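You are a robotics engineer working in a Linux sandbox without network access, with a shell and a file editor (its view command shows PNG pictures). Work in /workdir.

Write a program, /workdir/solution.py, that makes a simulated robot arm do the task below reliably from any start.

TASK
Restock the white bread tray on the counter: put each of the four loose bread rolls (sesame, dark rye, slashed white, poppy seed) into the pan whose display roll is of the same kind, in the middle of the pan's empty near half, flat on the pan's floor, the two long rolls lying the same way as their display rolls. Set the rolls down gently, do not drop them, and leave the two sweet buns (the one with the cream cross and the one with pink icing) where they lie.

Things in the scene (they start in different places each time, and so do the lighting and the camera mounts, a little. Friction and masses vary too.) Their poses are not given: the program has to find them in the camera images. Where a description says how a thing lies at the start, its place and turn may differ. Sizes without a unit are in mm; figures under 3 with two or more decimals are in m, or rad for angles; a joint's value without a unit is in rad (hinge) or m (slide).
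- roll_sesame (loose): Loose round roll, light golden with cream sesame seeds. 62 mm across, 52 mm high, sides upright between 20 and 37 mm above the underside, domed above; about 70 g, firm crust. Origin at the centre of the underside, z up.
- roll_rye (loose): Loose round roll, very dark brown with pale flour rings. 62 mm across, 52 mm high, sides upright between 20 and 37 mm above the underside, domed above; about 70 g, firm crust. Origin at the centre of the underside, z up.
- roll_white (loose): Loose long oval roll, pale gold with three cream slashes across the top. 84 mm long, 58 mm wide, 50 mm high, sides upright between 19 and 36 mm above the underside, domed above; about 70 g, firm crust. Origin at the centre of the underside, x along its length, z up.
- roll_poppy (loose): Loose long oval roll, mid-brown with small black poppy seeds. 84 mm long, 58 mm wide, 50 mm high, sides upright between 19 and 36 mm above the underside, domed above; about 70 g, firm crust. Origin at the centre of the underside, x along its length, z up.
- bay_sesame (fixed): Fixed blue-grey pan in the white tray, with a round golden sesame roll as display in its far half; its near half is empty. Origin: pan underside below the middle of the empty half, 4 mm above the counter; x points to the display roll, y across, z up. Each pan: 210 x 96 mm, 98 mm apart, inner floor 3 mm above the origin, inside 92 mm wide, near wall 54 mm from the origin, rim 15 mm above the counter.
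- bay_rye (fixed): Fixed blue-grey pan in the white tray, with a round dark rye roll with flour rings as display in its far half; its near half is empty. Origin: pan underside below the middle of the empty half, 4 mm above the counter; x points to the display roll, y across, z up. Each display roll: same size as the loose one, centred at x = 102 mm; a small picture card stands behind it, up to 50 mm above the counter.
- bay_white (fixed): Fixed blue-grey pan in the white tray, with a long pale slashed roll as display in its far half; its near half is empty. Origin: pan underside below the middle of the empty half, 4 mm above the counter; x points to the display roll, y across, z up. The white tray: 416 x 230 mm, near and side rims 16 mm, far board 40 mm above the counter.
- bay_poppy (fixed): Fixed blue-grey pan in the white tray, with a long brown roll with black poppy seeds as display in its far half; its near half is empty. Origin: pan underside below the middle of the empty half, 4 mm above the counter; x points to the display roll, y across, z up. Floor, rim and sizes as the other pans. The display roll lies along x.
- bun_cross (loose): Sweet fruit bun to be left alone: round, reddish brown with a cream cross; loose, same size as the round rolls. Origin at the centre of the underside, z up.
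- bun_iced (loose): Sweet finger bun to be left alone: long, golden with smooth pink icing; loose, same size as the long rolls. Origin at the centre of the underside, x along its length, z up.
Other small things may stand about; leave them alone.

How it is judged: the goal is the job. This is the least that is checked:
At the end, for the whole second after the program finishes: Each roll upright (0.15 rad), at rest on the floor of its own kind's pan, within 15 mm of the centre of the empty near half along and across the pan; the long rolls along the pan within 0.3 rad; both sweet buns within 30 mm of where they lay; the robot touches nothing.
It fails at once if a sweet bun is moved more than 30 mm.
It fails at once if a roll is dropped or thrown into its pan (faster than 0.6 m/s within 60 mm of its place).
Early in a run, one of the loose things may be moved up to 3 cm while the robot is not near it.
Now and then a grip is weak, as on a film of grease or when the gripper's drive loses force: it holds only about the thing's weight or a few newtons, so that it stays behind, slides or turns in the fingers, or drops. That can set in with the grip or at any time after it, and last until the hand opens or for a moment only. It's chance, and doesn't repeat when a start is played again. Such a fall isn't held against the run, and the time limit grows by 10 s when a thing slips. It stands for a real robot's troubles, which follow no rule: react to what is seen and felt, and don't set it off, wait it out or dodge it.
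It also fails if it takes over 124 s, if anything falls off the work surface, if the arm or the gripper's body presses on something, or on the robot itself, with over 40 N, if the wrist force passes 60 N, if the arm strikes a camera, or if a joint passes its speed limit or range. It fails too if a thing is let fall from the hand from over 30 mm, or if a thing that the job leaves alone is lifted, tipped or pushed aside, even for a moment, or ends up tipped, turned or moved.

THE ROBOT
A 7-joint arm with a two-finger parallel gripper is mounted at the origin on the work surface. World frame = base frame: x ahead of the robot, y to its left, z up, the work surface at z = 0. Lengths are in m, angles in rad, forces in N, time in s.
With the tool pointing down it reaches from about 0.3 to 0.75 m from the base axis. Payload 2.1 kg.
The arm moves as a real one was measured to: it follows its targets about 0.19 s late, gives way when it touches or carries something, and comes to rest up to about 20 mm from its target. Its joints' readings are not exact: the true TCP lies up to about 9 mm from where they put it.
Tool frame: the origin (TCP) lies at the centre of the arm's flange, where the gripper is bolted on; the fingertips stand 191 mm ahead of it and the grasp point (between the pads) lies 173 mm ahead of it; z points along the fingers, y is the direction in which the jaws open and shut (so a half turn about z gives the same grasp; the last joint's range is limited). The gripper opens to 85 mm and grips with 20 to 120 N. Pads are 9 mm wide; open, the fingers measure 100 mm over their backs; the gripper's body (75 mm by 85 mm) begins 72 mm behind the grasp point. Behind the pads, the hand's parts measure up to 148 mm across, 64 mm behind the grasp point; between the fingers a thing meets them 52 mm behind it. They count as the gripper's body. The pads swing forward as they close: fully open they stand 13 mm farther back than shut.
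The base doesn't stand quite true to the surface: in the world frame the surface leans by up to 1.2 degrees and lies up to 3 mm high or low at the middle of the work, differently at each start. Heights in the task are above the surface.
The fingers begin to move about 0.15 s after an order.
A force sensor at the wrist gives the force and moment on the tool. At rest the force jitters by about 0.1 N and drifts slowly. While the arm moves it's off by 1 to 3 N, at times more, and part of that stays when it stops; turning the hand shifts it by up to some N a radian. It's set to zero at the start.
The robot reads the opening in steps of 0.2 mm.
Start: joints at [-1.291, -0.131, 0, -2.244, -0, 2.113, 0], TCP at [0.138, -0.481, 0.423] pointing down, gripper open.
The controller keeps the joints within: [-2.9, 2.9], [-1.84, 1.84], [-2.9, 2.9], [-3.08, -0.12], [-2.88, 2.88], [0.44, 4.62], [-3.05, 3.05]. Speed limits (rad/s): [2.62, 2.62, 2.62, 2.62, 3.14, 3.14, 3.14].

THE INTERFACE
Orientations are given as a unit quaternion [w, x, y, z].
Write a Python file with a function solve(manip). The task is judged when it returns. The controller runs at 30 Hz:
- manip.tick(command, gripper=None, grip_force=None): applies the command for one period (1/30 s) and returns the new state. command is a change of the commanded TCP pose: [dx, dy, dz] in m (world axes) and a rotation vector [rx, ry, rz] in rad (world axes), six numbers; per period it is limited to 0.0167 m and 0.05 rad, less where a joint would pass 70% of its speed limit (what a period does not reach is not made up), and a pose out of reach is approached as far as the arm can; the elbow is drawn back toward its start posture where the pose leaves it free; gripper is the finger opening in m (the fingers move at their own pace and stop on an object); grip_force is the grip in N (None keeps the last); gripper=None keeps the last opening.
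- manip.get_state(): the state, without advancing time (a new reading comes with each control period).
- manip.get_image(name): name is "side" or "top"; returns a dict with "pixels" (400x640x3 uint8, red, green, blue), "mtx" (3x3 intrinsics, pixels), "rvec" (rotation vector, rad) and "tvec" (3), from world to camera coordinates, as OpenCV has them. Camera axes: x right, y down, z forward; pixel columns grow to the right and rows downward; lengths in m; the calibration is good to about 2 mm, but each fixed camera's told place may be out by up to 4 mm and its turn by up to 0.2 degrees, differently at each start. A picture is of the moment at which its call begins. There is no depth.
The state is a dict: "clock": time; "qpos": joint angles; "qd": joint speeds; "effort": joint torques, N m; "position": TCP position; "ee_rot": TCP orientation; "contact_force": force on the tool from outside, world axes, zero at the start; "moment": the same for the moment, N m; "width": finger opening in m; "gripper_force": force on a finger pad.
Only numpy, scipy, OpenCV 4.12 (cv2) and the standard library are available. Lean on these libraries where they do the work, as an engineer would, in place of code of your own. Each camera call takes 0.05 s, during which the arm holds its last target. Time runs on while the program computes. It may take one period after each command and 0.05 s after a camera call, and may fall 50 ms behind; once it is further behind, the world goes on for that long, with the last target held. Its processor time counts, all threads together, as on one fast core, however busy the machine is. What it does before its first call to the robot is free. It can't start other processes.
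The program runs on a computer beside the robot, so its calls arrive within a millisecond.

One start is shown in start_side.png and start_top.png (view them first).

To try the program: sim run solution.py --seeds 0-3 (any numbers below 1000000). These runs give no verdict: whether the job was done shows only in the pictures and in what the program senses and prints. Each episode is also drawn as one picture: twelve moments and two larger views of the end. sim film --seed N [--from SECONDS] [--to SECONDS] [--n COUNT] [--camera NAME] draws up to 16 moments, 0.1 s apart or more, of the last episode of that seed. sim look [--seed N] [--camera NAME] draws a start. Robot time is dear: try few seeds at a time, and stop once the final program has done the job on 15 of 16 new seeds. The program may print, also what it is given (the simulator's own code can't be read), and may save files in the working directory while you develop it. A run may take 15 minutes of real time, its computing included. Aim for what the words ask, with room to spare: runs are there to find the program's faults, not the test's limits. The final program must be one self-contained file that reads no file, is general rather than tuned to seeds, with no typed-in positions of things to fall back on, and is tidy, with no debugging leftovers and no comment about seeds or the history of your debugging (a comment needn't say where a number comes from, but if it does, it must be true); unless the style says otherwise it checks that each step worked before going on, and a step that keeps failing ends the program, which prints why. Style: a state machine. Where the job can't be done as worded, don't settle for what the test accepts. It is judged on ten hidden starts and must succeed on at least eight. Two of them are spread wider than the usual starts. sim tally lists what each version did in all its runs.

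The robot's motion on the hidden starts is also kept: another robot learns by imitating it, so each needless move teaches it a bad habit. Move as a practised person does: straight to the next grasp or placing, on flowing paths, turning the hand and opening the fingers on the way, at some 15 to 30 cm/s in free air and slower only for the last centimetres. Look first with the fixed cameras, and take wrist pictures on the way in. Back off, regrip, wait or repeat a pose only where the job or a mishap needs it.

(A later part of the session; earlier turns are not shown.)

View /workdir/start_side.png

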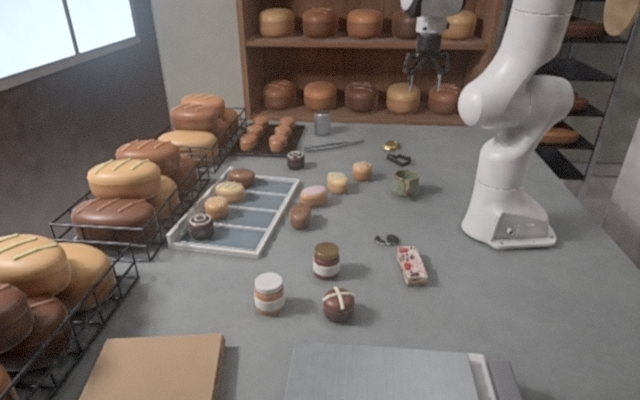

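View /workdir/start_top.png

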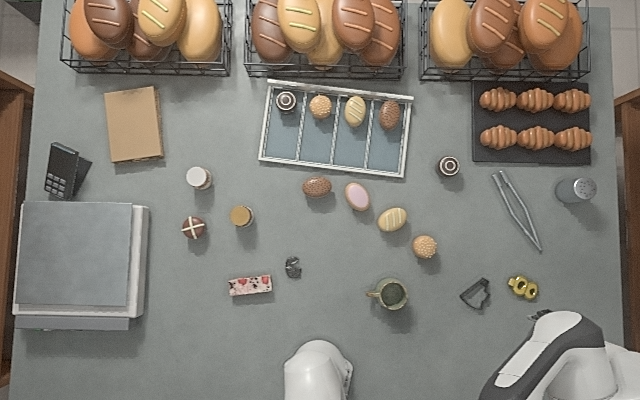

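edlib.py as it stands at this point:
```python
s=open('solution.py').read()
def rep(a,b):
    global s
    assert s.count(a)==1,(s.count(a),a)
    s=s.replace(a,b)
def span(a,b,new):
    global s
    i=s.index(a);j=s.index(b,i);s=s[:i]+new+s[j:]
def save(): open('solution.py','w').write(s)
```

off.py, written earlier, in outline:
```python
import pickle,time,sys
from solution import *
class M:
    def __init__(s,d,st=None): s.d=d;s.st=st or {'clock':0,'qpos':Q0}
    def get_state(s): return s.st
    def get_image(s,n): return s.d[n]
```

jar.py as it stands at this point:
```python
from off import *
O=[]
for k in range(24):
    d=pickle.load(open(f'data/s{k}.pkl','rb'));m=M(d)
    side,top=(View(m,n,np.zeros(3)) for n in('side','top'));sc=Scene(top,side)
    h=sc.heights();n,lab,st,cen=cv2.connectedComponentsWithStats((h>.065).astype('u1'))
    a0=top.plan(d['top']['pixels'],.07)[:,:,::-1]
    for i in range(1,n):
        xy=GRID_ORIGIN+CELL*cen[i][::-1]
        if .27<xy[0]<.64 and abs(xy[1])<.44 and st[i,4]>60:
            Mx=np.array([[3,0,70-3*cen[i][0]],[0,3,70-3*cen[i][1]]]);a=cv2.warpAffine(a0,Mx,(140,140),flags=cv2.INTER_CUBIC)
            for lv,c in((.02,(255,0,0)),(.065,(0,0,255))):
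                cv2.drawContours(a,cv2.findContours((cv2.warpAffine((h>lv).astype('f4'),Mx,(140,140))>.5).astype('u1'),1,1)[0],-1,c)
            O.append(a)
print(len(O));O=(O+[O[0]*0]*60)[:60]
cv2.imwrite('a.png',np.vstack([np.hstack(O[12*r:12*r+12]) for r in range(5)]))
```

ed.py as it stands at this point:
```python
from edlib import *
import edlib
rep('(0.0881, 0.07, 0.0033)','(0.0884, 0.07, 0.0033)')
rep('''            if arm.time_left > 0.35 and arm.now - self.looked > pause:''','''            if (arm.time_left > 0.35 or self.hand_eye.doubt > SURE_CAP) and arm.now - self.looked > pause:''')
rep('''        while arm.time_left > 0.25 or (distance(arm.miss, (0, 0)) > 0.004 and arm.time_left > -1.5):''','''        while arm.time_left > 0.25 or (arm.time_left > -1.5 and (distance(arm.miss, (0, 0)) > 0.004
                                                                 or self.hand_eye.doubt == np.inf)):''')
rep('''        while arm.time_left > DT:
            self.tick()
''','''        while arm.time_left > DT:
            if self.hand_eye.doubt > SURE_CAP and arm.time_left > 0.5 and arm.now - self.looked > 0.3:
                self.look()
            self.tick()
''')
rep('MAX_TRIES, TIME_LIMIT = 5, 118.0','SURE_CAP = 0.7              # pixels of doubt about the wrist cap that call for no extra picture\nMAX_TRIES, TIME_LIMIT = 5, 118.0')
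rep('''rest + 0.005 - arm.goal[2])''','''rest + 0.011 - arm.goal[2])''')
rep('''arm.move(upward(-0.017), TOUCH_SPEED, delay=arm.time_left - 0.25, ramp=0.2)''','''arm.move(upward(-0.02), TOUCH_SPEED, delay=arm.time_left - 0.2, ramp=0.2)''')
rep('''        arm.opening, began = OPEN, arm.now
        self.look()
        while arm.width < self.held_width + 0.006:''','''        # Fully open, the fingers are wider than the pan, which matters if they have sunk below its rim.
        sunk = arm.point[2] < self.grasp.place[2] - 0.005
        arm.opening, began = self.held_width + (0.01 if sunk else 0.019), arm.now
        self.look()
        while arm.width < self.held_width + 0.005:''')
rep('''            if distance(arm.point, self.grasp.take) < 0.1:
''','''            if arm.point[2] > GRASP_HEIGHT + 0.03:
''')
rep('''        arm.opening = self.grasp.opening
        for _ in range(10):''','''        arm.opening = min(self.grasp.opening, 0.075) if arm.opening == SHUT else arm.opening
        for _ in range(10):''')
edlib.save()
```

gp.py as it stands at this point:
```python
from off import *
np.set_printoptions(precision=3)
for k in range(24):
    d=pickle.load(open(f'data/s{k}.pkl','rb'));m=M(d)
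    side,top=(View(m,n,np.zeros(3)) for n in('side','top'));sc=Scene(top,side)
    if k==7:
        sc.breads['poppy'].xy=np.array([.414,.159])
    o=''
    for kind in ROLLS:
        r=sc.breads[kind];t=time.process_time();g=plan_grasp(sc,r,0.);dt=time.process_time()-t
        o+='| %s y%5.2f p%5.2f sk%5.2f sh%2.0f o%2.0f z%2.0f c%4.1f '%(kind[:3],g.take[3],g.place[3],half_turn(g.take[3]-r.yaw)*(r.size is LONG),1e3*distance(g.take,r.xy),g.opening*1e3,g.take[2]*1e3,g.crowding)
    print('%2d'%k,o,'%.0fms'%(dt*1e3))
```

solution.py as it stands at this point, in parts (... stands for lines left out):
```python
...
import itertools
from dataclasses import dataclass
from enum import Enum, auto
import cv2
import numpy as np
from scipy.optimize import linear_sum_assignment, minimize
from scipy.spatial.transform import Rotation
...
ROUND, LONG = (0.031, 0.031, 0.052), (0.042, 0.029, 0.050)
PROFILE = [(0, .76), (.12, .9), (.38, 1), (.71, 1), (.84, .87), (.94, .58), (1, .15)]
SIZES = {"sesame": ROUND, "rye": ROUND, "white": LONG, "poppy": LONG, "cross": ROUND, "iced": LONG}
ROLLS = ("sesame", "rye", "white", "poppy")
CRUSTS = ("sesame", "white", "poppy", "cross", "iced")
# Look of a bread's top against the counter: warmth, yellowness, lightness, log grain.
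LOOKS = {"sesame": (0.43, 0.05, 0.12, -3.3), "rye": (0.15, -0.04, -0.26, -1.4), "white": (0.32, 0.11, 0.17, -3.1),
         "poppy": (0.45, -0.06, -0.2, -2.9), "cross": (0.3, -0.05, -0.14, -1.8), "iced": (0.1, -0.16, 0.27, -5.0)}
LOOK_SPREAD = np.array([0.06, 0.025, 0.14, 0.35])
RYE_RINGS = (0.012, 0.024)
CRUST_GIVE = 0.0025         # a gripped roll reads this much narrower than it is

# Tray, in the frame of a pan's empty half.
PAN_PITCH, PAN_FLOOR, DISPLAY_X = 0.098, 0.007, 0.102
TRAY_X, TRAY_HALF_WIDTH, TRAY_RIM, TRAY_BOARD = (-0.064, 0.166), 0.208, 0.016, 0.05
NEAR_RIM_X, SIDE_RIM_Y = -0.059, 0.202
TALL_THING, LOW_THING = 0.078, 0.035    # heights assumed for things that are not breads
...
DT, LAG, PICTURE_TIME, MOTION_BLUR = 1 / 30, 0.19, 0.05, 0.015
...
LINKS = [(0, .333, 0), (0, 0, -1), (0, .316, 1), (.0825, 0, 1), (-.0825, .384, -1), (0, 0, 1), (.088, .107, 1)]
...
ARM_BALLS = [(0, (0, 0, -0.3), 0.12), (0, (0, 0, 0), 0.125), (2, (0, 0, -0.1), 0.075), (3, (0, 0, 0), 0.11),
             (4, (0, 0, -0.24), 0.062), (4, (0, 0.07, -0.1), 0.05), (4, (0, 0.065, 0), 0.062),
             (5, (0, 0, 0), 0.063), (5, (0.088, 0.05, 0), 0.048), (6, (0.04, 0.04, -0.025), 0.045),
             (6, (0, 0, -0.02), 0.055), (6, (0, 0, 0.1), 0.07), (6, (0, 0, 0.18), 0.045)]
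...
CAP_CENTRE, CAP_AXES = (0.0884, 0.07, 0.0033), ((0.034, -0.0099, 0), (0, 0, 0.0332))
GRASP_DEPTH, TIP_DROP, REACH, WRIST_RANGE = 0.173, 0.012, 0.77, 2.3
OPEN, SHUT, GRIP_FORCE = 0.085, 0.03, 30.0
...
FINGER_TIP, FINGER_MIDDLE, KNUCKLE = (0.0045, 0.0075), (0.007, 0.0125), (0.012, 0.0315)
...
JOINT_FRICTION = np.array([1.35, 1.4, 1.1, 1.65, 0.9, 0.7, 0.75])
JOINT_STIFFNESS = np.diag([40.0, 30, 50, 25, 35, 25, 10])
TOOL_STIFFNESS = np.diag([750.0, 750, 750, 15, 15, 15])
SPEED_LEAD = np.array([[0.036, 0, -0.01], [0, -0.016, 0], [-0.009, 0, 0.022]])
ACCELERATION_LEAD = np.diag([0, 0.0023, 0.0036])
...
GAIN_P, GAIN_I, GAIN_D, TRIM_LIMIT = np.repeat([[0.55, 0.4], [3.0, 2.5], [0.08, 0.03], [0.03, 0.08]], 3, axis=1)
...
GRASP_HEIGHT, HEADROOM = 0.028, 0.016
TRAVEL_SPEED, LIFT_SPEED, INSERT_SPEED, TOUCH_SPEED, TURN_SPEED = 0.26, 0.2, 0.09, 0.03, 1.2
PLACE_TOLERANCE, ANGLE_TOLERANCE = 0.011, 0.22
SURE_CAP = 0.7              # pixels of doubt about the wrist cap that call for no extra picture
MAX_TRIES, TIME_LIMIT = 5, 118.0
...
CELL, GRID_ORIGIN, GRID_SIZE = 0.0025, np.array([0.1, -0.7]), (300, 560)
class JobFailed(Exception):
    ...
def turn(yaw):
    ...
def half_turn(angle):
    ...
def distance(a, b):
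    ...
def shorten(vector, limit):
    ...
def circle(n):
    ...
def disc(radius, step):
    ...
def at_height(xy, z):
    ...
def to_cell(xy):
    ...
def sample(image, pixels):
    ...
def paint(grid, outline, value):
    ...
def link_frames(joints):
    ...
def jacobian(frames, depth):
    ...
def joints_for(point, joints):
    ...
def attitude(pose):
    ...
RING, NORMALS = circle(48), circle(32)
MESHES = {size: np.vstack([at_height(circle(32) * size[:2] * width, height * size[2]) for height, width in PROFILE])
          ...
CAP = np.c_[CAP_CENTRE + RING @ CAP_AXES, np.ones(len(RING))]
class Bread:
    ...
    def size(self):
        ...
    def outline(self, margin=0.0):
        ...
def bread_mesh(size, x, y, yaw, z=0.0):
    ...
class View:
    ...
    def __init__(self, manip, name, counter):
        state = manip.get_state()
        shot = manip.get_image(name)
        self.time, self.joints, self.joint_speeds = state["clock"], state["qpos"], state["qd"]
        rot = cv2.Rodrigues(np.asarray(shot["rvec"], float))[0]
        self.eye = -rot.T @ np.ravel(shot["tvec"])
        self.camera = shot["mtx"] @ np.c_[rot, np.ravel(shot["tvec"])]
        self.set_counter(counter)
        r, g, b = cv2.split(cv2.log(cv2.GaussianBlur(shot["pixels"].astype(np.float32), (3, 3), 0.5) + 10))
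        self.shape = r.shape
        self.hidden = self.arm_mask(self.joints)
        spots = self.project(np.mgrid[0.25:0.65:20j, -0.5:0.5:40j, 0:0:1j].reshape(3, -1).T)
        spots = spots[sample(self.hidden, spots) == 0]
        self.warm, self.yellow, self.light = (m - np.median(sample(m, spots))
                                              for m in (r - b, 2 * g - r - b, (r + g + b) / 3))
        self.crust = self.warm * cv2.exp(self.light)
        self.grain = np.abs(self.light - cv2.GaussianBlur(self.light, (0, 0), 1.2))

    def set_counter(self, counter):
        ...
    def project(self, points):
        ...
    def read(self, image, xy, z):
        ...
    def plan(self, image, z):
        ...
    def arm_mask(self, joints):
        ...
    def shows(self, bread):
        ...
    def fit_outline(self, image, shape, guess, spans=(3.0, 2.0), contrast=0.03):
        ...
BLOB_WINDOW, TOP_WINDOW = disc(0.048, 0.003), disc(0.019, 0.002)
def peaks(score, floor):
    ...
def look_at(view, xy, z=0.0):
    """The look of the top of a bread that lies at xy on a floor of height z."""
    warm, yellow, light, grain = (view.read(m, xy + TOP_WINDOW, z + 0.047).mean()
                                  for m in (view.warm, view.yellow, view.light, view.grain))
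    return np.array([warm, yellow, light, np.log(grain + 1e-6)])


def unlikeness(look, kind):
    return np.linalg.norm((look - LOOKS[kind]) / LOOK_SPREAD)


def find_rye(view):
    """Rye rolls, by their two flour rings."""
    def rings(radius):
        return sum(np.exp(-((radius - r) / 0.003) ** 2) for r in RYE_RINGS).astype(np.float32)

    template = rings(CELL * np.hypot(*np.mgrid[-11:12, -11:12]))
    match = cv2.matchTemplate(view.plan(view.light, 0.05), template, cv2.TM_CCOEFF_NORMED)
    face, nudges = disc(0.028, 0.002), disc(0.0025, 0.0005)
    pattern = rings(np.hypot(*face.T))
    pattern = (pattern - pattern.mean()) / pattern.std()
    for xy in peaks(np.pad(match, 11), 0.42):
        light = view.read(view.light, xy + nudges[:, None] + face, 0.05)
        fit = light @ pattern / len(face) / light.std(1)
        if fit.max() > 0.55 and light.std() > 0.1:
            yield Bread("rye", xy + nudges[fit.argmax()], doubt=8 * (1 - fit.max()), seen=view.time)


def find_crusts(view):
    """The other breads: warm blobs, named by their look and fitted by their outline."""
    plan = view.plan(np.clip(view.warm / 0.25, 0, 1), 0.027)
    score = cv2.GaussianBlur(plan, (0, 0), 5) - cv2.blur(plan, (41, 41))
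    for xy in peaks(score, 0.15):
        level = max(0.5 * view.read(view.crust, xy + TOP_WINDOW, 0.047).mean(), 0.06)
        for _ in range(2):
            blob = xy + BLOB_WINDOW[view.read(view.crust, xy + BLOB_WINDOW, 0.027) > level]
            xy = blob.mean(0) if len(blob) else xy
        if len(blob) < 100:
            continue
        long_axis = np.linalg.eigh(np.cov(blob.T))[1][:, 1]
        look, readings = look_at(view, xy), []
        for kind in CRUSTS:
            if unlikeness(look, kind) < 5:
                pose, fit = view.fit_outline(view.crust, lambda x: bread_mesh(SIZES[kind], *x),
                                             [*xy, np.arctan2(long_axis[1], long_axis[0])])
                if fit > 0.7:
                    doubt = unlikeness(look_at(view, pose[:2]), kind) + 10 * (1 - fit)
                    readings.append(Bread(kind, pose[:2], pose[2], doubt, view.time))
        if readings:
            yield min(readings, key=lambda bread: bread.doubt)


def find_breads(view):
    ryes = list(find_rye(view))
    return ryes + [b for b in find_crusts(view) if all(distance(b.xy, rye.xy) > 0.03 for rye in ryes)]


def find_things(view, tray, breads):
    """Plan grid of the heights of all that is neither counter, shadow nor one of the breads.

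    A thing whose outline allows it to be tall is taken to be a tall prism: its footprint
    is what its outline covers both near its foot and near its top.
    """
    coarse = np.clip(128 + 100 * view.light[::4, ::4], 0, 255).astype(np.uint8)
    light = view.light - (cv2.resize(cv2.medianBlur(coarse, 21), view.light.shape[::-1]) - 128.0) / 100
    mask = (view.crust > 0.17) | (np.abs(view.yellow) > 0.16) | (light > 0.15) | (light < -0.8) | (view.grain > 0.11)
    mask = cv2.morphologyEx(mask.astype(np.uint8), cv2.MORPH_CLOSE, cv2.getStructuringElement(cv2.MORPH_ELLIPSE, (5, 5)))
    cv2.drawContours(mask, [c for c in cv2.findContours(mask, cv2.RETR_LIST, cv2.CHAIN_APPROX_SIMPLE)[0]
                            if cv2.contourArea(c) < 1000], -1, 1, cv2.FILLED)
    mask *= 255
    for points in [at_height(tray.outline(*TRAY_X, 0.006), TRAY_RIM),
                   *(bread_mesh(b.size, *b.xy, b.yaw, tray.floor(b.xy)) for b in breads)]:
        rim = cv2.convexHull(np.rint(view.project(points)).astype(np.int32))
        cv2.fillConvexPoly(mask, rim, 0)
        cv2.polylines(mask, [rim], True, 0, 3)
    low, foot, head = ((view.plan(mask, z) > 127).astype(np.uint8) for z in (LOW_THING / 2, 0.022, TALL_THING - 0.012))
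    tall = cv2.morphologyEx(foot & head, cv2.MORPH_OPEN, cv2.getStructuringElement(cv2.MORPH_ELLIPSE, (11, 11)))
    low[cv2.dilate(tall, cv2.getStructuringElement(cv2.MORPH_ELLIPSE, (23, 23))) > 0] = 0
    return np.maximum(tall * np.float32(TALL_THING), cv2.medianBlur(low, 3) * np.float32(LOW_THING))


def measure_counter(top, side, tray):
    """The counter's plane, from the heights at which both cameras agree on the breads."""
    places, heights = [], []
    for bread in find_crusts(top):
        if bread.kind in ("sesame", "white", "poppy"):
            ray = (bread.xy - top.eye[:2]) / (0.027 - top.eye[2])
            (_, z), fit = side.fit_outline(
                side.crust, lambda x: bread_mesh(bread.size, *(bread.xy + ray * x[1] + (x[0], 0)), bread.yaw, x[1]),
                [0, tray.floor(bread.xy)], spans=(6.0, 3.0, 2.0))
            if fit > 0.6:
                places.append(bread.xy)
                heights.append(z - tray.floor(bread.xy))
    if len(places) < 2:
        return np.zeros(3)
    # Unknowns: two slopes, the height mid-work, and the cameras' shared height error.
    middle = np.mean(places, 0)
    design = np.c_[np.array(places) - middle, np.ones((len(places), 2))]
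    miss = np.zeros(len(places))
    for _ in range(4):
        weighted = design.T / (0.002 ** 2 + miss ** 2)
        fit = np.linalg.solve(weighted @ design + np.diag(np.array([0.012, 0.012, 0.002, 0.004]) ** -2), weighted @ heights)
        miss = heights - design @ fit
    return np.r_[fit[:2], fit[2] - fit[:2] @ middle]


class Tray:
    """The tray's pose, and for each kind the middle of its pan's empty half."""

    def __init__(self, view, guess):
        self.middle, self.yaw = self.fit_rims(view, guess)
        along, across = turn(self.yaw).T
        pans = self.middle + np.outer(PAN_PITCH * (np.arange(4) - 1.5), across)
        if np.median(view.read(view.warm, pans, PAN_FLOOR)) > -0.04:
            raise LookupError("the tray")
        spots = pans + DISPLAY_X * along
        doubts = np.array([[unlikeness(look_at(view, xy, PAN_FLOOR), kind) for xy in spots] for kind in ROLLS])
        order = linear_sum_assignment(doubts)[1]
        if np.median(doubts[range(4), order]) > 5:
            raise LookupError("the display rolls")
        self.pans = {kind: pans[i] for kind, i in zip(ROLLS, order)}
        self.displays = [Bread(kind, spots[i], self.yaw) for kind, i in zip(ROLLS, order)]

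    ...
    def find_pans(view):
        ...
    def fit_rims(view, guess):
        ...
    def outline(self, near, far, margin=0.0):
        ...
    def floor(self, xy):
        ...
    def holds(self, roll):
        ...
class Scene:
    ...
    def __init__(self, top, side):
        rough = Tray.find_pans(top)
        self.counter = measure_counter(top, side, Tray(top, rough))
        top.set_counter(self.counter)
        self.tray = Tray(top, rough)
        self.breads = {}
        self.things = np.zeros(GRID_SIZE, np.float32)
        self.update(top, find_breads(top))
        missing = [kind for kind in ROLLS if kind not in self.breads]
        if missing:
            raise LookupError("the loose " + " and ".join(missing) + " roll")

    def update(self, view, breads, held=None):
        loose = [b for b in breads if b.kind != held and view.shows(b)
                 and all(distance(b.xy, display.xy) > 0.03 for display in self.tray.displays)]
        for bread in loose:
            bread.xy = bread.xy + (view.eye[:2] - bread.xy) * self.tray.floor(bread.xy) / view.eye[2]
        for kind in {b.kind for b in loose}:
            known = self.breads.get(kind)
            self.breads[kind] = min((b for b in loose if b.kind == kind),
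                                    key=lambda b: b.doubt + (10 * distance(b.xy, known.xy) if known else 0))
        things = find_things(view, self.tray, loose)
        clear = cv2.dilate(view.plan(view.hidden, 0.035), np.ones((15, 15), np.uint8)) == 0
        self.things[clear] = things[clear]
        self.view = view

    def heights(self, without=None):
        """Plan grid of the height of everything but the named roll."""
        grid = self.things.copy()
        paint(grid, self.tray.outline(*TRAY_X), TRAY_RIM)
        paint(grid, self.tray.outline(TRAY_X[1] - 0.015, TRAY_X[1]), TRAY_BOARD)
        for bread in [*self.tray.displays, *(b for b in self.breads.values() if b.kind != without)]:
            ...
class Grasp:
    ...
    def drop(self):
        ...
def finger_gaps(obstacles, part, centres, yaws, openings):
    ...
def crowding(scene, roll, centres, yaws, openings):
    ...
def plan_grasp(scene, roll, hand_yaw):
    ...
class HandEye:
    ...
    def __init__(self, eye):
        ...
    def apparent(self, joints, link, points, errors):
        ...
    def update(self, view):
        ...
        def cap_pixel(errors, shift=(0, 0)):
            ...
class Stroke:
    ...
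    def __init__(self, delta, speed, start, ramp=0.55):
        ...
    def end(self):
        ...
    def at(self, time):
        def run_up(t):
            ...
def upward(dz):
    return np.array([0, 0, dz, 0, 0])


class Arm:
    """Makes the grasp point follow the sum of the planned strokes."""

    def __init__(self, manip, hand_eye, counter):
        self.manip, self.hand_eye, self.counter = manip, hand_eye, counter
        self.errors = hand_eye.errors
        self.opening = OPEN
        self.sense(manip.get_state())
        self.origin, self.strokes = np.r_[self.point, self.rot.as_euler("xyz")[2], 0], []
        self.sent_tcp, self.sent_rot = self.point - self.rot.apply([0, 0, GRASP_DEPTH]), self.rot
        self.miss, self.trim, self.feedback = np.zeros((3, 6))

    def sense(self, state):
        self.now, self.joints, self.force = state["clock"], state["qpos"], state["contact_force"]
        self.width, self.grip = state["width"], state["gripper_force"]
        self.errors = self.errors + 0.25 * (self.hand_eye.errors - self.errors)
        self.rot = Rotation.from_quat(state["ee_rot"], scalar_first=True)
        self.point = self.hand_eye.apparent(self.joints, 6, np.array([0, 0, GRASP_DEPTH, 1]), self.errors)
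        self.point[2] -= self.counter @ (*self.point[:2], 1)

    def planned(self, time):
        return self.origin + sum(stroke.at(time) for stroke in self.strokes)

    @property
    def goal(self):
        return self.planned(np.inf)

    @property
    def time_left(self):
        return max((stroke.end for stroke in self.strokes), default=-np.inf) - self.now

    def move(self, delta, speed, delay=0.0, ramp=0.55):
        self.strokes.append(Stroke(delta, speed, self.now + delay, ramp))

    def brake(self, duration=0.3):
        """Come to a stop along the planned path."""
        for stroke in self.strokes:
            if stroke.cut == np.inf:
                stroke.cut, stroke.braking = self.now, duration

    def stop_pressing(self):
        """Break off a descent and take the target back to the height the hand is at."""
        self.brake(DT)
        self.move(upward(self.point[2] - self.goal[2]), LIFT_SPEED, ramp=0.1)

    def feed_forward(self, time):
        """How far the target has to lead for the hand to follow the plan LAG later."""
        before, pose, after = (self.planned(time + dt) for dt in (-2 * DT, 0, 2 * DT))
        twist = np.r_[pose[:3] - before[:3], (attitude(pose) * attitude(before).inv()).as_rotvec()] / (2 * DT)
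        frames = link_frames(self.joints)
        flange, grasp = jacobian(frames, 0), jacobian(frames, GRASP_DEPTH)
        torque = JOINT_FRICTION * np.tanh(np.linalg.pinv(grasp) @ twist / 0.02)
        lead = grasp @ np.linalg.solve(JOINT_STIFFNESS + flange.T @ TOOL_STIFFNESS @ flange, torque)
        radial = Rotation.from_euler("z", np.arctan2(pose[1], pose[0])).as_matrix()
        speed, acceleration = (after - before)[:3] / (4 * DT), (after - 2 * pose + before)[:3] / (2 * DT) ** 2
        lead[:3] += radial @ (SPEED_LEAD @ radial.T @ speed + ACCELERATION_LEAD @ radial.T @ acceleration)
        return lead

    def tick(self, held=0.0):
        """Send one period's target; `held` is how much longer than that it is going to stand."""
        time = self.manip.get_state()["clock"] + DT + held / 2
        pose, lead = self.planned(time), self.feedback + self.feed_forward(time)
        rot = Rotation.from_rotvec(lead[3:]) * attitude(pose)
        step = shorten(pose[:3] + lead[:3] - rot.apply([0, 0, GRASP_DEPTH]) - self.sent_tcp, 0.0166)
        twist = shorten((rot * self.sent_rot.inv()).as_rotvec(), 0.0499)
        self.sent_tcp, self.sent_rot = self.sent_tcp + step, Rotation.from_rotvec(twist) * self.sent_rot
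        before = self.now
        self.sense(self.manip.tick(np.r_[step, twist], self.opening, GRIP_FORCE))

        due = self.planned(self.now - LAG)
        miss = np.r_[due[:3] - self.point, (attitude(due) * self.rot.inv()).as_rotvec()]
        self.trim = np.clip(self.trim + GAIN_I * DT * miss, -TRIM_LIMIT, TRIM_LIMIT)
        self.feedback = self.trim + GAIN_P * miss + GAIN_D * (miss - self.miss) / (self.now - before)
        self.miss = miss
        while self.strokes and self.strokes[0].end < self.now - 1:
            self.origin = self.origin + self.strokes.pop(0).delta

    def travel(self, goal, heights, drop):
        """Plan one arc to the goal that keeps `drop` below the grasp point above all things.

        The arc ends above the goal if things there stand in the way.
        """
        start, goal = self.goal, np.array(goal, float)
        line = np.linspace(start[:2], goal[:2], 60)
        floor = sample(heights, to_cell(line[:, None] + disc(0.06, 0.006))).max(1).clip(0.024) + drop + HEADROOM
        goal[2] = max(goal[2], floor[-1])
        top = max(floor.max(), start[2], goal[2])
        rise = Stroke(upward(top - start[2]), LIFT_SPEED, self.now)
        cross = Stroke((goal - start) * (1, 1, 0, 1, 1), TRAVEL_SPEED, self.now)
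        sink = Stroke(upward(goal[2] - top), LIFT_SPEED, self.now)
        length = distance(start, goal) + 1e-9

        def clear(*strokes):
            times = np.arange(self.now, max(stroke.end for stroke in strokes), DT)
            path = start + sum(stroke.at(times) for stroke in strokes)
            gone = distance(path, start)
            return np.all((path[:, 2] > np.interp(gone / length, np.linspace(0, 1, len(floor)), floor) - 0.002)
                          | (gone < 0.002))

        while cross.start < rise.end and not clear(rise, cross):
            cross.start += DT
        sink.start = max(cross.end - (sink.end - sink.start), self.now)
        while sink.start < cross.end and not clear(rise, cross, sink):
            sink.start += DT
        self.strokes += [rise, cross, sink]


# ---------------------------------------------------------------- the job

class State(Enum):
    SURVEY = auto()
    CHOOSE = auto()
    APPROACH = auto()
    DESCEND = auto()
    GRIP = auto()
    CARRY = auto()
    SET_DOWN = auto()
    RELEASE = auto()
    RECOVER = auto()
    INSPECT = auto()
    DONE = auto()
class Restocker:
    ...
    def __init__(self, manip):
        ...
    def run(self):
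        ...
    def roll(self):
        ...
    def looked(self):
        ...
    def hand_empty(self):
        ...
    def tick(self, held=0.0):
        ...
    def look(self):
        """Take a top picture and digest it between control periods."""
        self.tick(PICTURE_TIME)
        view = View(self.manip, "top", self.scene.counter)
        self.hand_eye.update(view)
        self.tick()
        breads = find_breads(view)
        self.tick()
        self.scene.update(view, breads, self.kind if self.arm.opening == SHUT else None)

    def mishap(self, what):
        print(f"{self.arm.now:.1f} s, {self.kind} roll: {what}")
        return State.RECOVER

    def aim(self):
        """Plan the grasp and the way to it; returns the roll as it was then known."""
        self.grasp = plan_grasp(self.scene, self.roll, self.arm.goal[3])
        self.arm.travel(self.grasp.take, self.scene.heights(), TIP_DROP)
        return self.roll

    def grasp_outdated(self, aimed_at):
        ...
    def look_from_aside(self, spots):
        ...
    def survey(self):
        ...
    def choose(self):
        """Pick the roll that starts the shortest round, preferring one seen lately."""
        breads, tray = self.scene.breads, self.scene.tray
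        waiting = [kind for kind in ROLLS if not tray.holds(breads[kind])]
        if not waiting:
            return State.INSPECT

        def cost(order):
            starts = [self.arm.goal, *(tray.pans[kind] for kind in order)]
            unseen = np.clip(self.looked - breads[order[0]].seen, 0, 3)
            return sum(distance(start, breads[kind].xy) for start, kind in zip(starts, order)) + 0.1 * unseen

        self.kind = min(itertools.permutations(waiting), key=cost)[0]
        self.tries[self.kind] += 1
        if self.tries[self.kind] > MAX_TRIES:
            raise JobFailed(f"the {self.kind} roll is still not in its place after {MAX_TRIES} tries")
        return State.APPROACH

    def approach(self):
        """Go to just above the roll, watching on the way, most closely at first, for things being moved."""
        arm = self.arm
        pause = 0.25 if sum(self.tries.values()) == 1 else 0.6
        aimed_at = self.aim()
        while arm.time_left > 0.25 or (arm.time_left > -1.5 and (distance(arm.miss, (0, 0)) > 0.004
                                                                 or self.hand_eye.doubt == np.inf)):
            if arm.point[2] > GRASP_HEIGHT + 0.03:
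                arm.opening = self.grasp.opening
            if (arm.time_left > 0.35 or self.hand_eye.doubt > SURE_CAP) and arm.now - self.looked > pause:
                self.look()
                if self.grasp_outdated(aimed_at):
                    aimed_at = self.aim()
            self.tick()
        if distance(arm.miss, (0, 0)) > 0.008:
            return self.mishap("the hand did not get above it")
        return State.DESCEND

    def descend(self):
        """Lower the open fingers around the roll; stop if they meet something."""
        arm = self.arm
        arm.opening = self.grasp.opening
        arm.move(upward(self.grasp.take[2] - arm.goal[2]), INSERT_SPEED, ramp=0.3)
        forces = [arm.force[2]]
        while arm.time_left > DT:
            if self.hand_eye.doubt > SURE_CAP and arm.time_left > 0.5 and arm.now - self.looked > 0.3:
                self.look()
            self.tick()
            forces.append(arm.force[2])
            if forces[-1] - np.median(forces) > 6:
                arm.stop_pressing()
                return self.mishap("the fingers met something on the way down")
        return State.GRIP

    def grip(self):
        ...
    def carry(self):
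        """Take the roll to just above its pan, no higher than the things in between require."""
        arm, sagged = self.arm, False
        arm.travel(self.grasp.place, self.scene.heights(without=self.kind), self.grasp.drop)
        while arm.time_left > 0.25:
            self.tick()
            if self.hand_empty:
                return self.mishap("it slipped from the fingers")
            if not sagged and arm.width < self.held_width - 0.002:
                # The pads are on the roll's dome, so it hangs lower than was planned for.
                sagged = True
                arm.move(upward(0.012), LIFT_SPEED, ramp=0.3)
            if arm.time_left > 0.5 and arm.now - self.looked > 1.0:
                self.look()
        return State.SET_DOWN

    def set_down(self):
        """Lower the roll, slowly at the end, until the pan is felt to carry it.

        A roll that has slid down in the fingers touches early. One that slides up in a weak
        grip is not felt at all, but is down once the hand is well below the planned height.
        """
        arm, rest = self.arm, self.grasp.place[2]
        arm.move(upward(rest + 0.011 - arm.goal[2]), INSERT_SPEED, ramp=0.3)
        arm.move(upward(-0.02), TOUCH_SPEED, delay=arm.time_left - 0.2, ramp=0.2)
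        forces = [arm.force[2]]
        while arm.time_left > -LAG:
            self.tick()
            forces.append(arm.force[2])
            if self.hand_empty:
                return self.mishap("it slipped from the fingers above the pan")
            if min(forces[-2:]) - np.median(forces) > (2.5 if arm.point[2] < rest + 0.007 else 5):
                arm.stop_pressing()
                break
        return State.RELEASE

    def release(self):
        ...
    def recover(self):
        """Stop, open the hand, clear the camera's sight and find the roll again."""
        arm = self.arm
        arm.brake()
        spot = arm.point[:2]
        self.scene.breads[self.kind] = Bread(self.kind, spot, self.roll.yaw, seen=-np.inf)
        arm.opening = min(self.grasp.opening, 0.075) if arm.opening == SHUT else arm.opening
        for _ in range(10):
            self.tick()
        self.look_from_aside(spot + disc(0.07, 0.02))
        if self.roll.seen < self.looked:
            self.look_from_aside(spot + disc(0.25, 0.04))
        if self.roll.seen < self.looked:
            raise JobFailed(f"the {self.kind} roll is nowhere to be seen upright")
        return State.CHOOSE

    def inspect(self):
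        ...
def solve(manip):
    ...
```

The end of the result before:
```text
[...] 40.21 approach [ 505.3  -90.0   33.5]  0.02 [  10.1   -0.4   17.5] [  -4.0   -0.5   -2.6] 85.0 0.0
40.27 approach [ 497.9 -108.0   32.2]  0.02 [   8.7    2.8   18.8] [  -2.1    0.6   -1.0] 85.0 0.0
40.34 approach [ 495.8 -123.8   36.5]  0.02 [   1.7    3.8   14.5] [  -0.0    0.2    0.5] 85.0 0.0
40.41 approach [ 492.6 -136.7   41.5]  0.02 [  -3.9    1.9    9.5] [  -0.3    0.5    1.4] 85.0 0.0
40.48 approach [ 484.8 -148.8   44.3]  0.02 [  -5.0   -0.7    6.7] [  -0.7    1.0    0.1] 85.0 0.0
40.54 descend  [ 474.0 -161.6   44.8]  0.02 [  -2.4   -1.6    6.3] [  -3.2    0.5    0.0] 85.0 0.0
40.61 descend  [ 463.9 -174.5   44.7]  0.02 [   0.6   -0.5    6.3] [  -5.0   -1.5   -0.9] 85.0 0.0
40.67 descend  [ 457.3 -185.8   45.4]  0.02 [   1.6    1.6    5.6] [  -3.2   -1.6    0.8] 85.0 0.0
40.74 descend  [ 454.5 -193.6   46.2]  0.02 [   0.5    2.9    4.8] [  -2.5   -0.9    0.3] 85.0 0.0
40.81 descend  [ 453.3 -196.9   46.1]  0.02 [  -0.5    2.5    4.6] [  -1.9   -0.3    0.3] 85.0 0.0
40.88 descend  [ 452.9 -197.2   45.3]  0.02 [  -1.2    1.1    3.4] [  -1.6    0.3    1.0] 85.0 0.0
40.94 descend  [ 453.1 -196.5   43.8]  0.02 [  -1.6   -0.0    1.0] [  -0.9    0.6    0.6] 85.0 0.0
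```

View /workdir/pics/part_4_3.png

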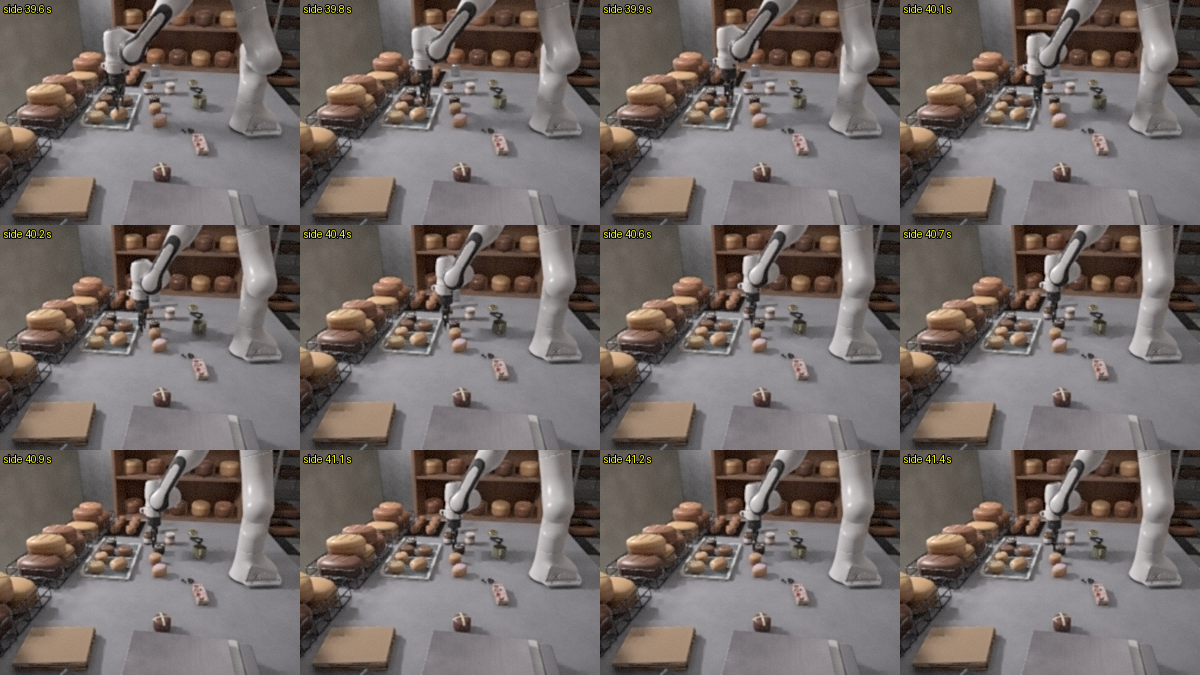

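```bash
cd /workdir; cat > ed.py <<'E'
from edlib import *
import edlib
rep('self.strokes.pop(0).delta','self.strokes.pop(0).at(np.inf)')
span('    def update(self, view, breads, held=None):','        clear = cv2.dilate','''    def update(self, view, breads, held=None):
        """Take over what the picture shows clear of the arm."""
        def doubt(bread):
            known = self.breads.get(bread.kind)
            jump = distance(bread.xy, known.xy) if known else 0.0
            return np.inf if jump > 0.045 and not view.shows(known) else bread.doubt + 8 * jump

        loose = [b for b in breads if b.kind != held and view.shows(b) and doubt(b) < MAX_DOUBT
                 and all(distance(b.xy, display.xy) > 0.03 for display in self.tray.displays)]
        for kind in {b.kind for b in loose}:
            bread = min((b for b in loose if b.kind == kind), key=doubt)
            bread.xy = bread.xy + (view.eye[:2] - bread.xy) * self.tray.floor(bread.xy) / view.eye[2]
            self.breads[kind] = bread
        things = find_things(view, self.tray, [b for b in self.breads.values() if b.kind != held])
''')
rep('RYE_RINGS =','MAX_DOUBT = 5.5             # misfit of look and outline beyond which a blob is not an upright bread\nRYE_RINGS =')
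rep('''    GRIP = auto()
''','''    GRIP = auto()
    REGRIP = auto()
''')
span('    def mishap(self, what):','    def aim(self)','''    def mishap(self, what, remedy=State.RECOVER):
        print(f"{self.arm.now:.1f} s, {self.kind} roll: {what}")
        return remedy

    def dropped(self):
        """Note that the roll is somewhere below the hand."""
        self.scene.breads[self.kind] = Bread(self.kind, self.arm.point[:2], self.arm.goal[3], seen=-np.inf)
        return self.mishap("it slipped from the fingers")

    def count_try(self):
        self.tries[self.kind] += 1
        if self.tries[self.kind] > MAX_TRIES:
            raise JobFailed(f"the {self.kind} roll is still not in its place after {MAX_TRIES} tries")

    def open_to(self, opening):
        """Open the fingers, using the wait for a picture, until they have let go."""
        arm = self.arm
        arm.opening, began = opening, arm.now
        self.look()
        while arm.width < self.held_width + 0.005:
            self.tick()
            if arm.now > began + 2:
                raise JobFailed("the fingers do not open")

''')
span('        def cost(order):','        return State.APPROACH','''        def cost(order):
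            starts = [self.arm.goal, *(tray.pans[kind] for kind in order)]
            unseen = np.clip(self.looked - breads[order[0]].seen, 0, 3)
            blocked = any(distance(breads[kind].xy, starts[1]) < 0.08 for kind in order[1:])
            return sum(distance(start, breads[kind].xy) for start, kind in zip(starts, order)) + 0.1 * unseen + 10 * blocked

        self.kind = min(itertools.permutations(waiting), key=cost)[0]
        self.count_try()
''')
rep('"""Pick the roll that starts the shortest round, preferring one seen lately."""','"""Pick the roll that starts the shortest round, preferring one seen lately whose pan is free."""')
span('        arm, sagged = self.arm, False','    def set_down','''        arm, take = self.arm, self.grasp.take
        arm.travel(self.grasp.place, self.scene.heights(without=self.kind), self.grasp.drop)
        firm, sagged = arm.now, False
        while arm.time_left > 0.25:
            self.tick()
            if self.hand_empty:
                return self.dropped()
            if arm.grip > GRIP_FORCE / 2:
                firm = arm.now
            if arm.now - firm > 0.15 and np.linalg.norm(arm.point - take[:3]) < 0.008:
                return self.mishap("the grip went slack", State.REGRIP)
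            if not sagged and arm.width < min(self.held_width, 2 * self.roll.size[1] - CRUST_GIVE) - 0.003:
                # The pads are on the roll's dome, so it hangs lower than was planned for.
                sagged = True
                arm.move(upward(0.012), LIFT_SPEED, ramp=0.3)
            if arm.time_left > 0.5 and arm.now - self.looked > 1.0:
                self.look()
        return State.SET_DOWN

    def regrip(self):
        """Break off a lift that has barely begun, put the roll back and let go of it."""
        arm = self.arm
        self.count_try()
        arm.brake(2 * DT)
        arm.move(self.grasp.take + upward(0.002) - arm.goal, LIFT_SPEED, ramp=0.25)
        while arm.time_left > -LAG / 2:
            self.tick()
            if self.hand_empty:
                return self.dropped()
        self.open_to(self.grasp.opening)
        return State.GRIP

''')
rep('''                return self.mishap("it slipped from the fingers above the pan")''','''                return self.dropped()''')
rep('rest + 0.011 - arm.goal[2]','rest + 0.013 - arm.goal[2]');rep('upward(-0.02), TOUCH','upward(-0.022), TOUCH')
span('        arm = self.arm\n        self.scene.breads[self.kind] = Bread(self.kind, self.scene.tray.pans','        self.look_from_aside(spot + disc(0.07','''        tray = self.scene.tray
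        self.scene.breads[self.kind] = Bread(self.kind, tray.pans[self.kind], tray.yaw, seen=-np.inf)
        # Fully open, the fingers are wider than the pan, which matters if they have sunk below its rim.
        sunk = self.arm.point[2] < self.grasp.place[2] - 0.005
        self.open_to(self.held_width + (0.01 if sunk else 0.019))
        return State.CHOOSE

    def recover(self):
        """Stop, open the hand, clear the camera's sight and find the roll again."""
        arm, spot = self.arm, self.roll.xy
        arm.brake()
        if arm.opening == SHUT:
            arm.opening = min(self.grasp.opening, 2 * self.roll.size[1] + 0.012)
        while arm.time_left > 0 or arm.width < arm.opening - 0.004:
            self.tick()
''')
edlib.save()
E
python3 ed.py
cat > pert.py <<'E'
from off import *
rng=np.random.default_rng(0);bad=0;N=0;worst={}
for k in range(24):
    d=pickle.load(open(f'data/s{k}.pkl','rb'))
    def go(d):
        side,top=(View(M(d),n,np.zeros(3)) for n in('side','top'));return Scene(top,side)
    ref=go(d)
    for g,gam,sat,nz in((.6,1,1,3),(1.3,1,1,0),(1,1.25,1,2),(1,.8,1,2),(1,1,.8,0),(1,1,1.2,0)):
        wb=rng.uniform(.92,1.08,3);e={}
        for n in('top','side'):
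            p=d[n]['pixels']/255.;p=p.mean(2,keepdims=True)*(1-sat)+p*sat
            e[n]=dict(d[n],pixels=np.clip(255*g*wb*np.clip(p,0,1)**gam+rng.normal(0,1,p.shape)*nz,0,255).astype('u1'))
        N+=1
        try: sc=go(e)
        except LookupError as x: print(k,g,gam,sat,x);bad+=1;continue
        er=max(max(distance(sc.breads[r].xy,ref.breads[r].xy),distance(sc.tray.pans[r],ref.tray.pans[r])) for r in ROLLS)
        worst[g,gam,sat]=max(worst.get((g,gam,sat),0),max(sc.breads[r].doubt for r in ROLLS))
        if er>.003:print(k,g,gam,sat,'err',er);bad+=1
        if (sc.things>.06)[70:220,100:450].sum()<.7*(ref.things>.06)[70:220,100:450].sum():print(k,g,gam,sat,'things lost')
print(bad,N,worst)
E
OMP_NUM_THREADS=1 python3 pert.py
```

```text
Traceback (most recent call last):
  File "/workdir/pert.py", line 7, in <module>
    ref=go(d)
  File "/workdir/pert.py", line 6, in go
    side,top=(View(M(d),n,np.zeros(3)) for n in('side','top'));return Scene(top,side)
    ^^^^^^^^
  File "/workdir/pert.py", line 6, in <genexpr>
    side,top=(View(M(d),n,np.zeros(3)) for n in('side','top'));return Scene(top,side)
              ~~~~^^^^^^^^^^^^^^^^^^^^
  File "/workdir/solution.py", line 194, in __init__
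    self.time, self.joints, self.joint_speeds = state["clock"], state["qpos"], state["qd"]
                                                                               ~~~~~^^^^^^
KeyError: 'qd'
```

```bash
cd /workdir; sed -i "s/'qpos':Q0}/'qpos':Q0,'qd':0*Q0}/" off.py; OMP_NUM_THREADS=1 python3 pert.py
```

```text
0 1.3 1 1 the loose sesame and white roll
1 1.3 1 1 the loose sesame roll
2 0.6 1 1 the loose white roll
2 1.3 1 1 the loose sesame roll
2 1 0.8 1 things lost
3 1 0.8 1 things lost
6 1.3 1 1 the loose sesame roll
7 1.3 1 1 the loose sesame roll
7 1 0.8 1 things lost
9 0.6 1 1 the loose white roll
9 1.3 1 1 the loose sesame and white roll
9 1 0.8 1 things lost
10 0.6 1 1 the loose poppy roll
10 1 0.8 1 things lost
12 1.3 1 1 the display rolls
13 0.6 1 1 the loose poppy roll
15 1.3 1 1 the loose white roll
15 1 0.8 1 things lost
17 0.6 1 1 the loose poppy roll
18 1 0.8 1 things lost
21 1 0.8 1 things lost
22 1.3 1 1 the loose sesame and white roll
14 144 {(0.6, 1, 1): np.float64(4.571065881027757), (1, 1.25, 1): np.float64(4.755777444299198), (1, 0.8, 1): np.float64(4.08072744457821), (1, 1, 0.8): np.float64(3.0627567008776597), (1, 1, 1.2): np.float64(3.939836983020276), (1.3, 1, 1): np.float64(4.594576684440575)}
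```

```bash
cd /workdir; cat > ed.py <<'E'
from edlib import *
import edlib
span('def unlikeness(look, kind):','def find_rye','''def unlikeness(look, *examples):
    return np.linalg.norm((look - np.array(examples)) / LOOK_SPREAD, axis=1).min()


''')
rep('def find_crusts(view):','def find_crusts(view, tray):')
rep('''            if unlikeness(look, kind) < 5:''','''            examples = LOOKS[kind], tray.looks.get(kind, LOOKS[kind])
            if unlikeness(look, *examples) < MAX_DOUBT:''')
rep('unlikeness(look_at(view, pose[:2]), kind)','unlikeness(look_at(view, pose[:2]), *examples)')
rep('def find_breads(view):','def find_breads(view, tray):');rep('for b in find_crusts(view) if','for b in find_crusts(view, tray) if')
rep('in find_crusts(top):','in find_crusts(top, tray):');rep('find_breads(top))','find_breads(top, self.tray))');rep('breads = find_breads(view)','breads = find_breads(view, self.scene.tray)')
rep('''        doubts = np.array([[unlikeness(look_at(view, xy, PAN_FLOOR), kind) for xy in spots] for kind in ROLLS])
        order = linear_sum_assignment(doubts)[1]
        if np.median(doubts[range(4), order]) > 5:''','''        looks = [look_at(view, xy, PAN_FLOOR) for xy in spots]
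        doubts = np.array([[unlikeness(look, LOOKS[kind]) for look in looks] for kind in ROLLS])
        order = linear_sum_assignment(doubts ** 2)[1]
        if np.median(doubts[range(4), order]) > MAX_DOUBT:''')
rep('''        self.displays = [''','''        self.looks = {kind: looks[i] for kind, i in zip(ROLLS, order)}
        self.displays = [''')
rep('''and for each kind the middle of its pan's empty half."""''','''and for each kind the middle of its pan's empty half and its display roll's look."""''')
rep('''"""The other breads: warm blobs, named by their look and fitted by their outline."""''','''"""The other breads: warm blobs, named by their likeness to the usual or the displayed look and by their outline."""''')
rep('(light > 0.15)','(light > 0.12)')
edlib.save()
E
python3 ed.py; OMP_NUM_THREADS=1 python3 pert.py; OMP_NUM_THREADS=1 python3 jar.py;  OMP_NUM_THREADS=1 python3 gp.py | grep -oE "sk[ -][0-9.]+ sh[ 0-9]+ o[0-9]+ z[0-9]+" | sed 's/-0.00/ 0.00/' | sort | uniq -c
```

View /workdir/a.png

```text
0 1.3 1 1 err 0.007883478444097071
1 1.3 1 1 err 0.0983377887249554
2 0.6 1 1 the loose white roll
2 1 0.8 1 things lost
3 1 0.8 1 things lost
7 1 0.8 1 things lost
9 0.6 1 1 the loose white roll
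9 1.3 1 1 the loose sesame and white roll
10 0.6 1 1 the loose poppy roll
10 1 0.8 1 things lost
12 1.3 1 1 the loose sesame roll
13 0.6 1 1 the loose poppy roll
15 1 0.8 1 things lost
17 0.6 1 1 the loose poppy roll
18 1 0.8 1 things lost
21 1 0.8 1 things lost
22 1.3 1 1 the loose white roll
10 144 {(0.6, 1, 1): np.float64(3.9221988854365644), (1.3, 1, 1): np.float64(4.8249631981214165), (1, 1.25, 1): np.float64(3.2427516655675657), (1, 0.8, 1): np.float64(2.822285326874104), (1, 1, 0.8): np.float64(2.534716812442903), (1, 1, 1.2): np.float64(2.55579057511655)}
49
      1 sk 0.00 sh 0 o75 z33
      2 sk 0.00 sh 0 o80 z28
      1 sk 0.00 sh 0 o80 z33
     89 sk 0.00 sh 0 o85 z28
      1 sk 0.10 sh 5 o85 z28
      1 sk-0.30 sh 0 o85 z28
      1 sk-0.30 sh10 o85 z28
```

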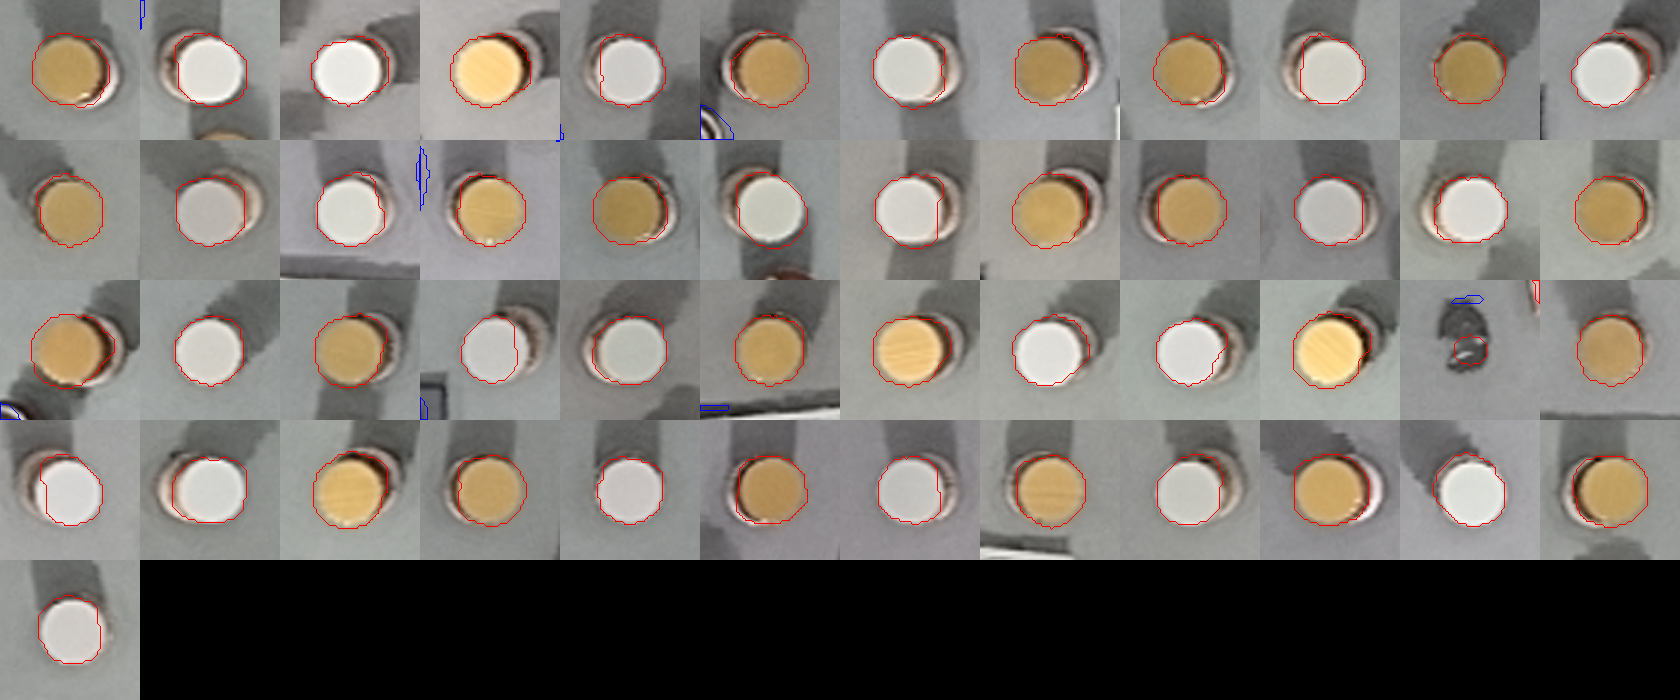

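```bash
cd /workdir; sed -i 's/self.crust = self.warm \* cv2.exp(self.light)/self.crust = cv2.GaussianBlur(self.warm * cv2.exp(self.light), (0, 0), 0.8)/' solution.py;  OMP_NUM_THREADS=1 python3 pert.py | grep -v lost; python3 - <<'E'
from off import *
O=[]
for k in (2,3,7,10):
    d=pickle.load(open(f'data/s{k}.pkl','rb'))
    for gam in(1,.8):
        e={n:dict(d[n],pixels=(255*(d[n]['pixels']/255.)**gam).astype('u1')) for n in('top','side')}
        side,top=(View(M(e),n,np.zeros(3)) for n in('side','top'));sc=Scene(top,side)
        a=top.plan(e['top']['pixels'],.05)[:,:,::-1].copy()
        for lv,c in((.02,(255,0,0)),(.065,(0,0,255))):cv2.drawContours(a,cv2.findContours((sc.things>lv).astype('u1'),1,1)[0],-1,c)
        O.append(a[:,40:520])
cv2.imwrite('a.png',np.vstack([np.hstack(O[:4]),np.hstack(O[4:])]))
E
```

View /workdir/a.png

```text
0 1.3 1 1 err 0.00798854994270438
1 1.3 1 1 err 0.09839586058783578
2 1.3 1 1 the loose white roll
9 1.3 1 1 the loose sesame roll
12 1.3 1 1 the loose white roll
18 1.3 1 1 the loose white roll
22 1.3 1 1 the loose white roll
7 144 {(0.6, 1, 1): np.float64(3.08754331470754), (1.3, 1, 1): np.float64(4.48683431167084), (1, 1.25, 1): np.float64(2.6103575215012063), (1, 0.8, 1): np.float64(2.5087806137536988), (1, 1, 0.8): np.float64(2.540258680882944), (1, 1, 1.2): np.float64(2.560227532011568)}
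```

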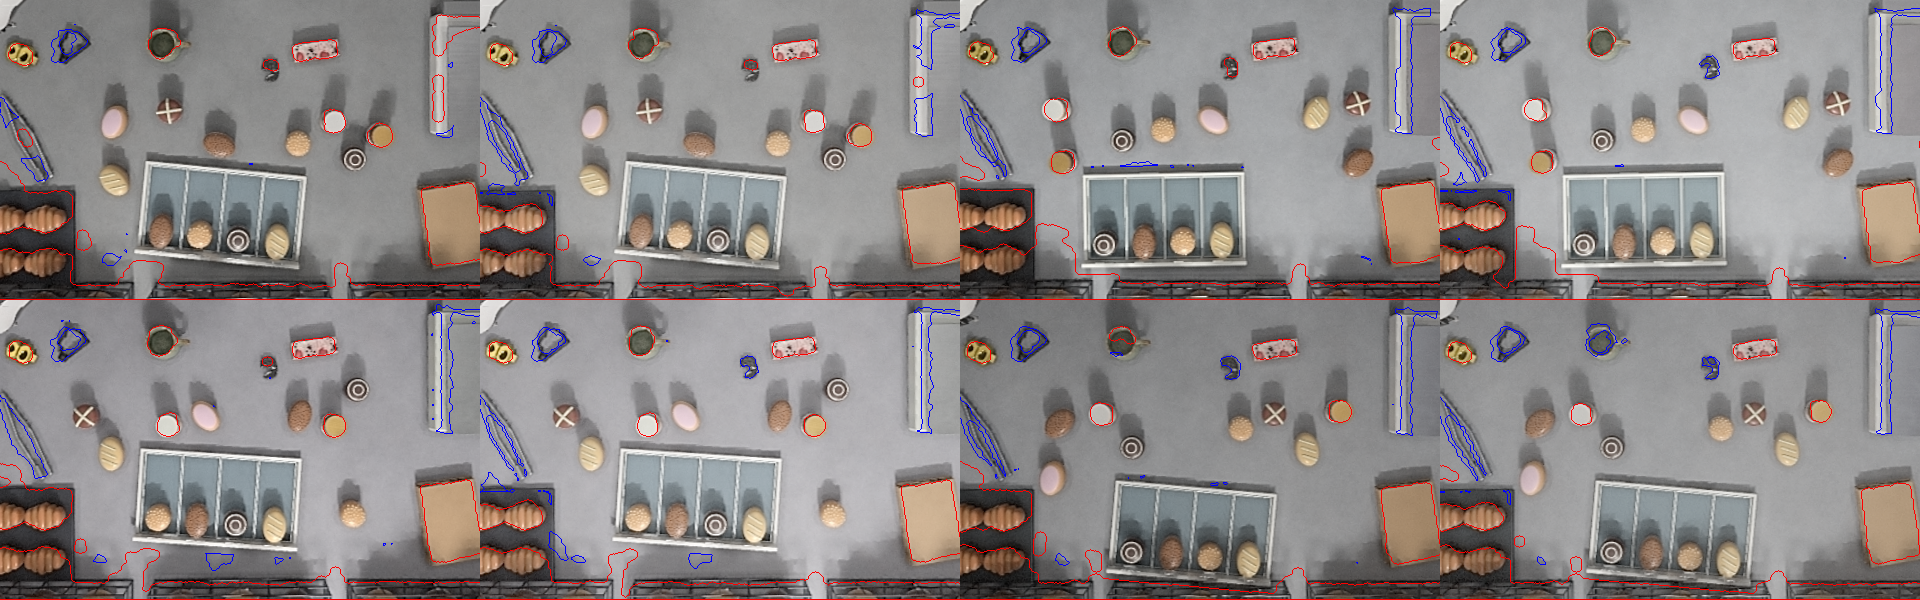

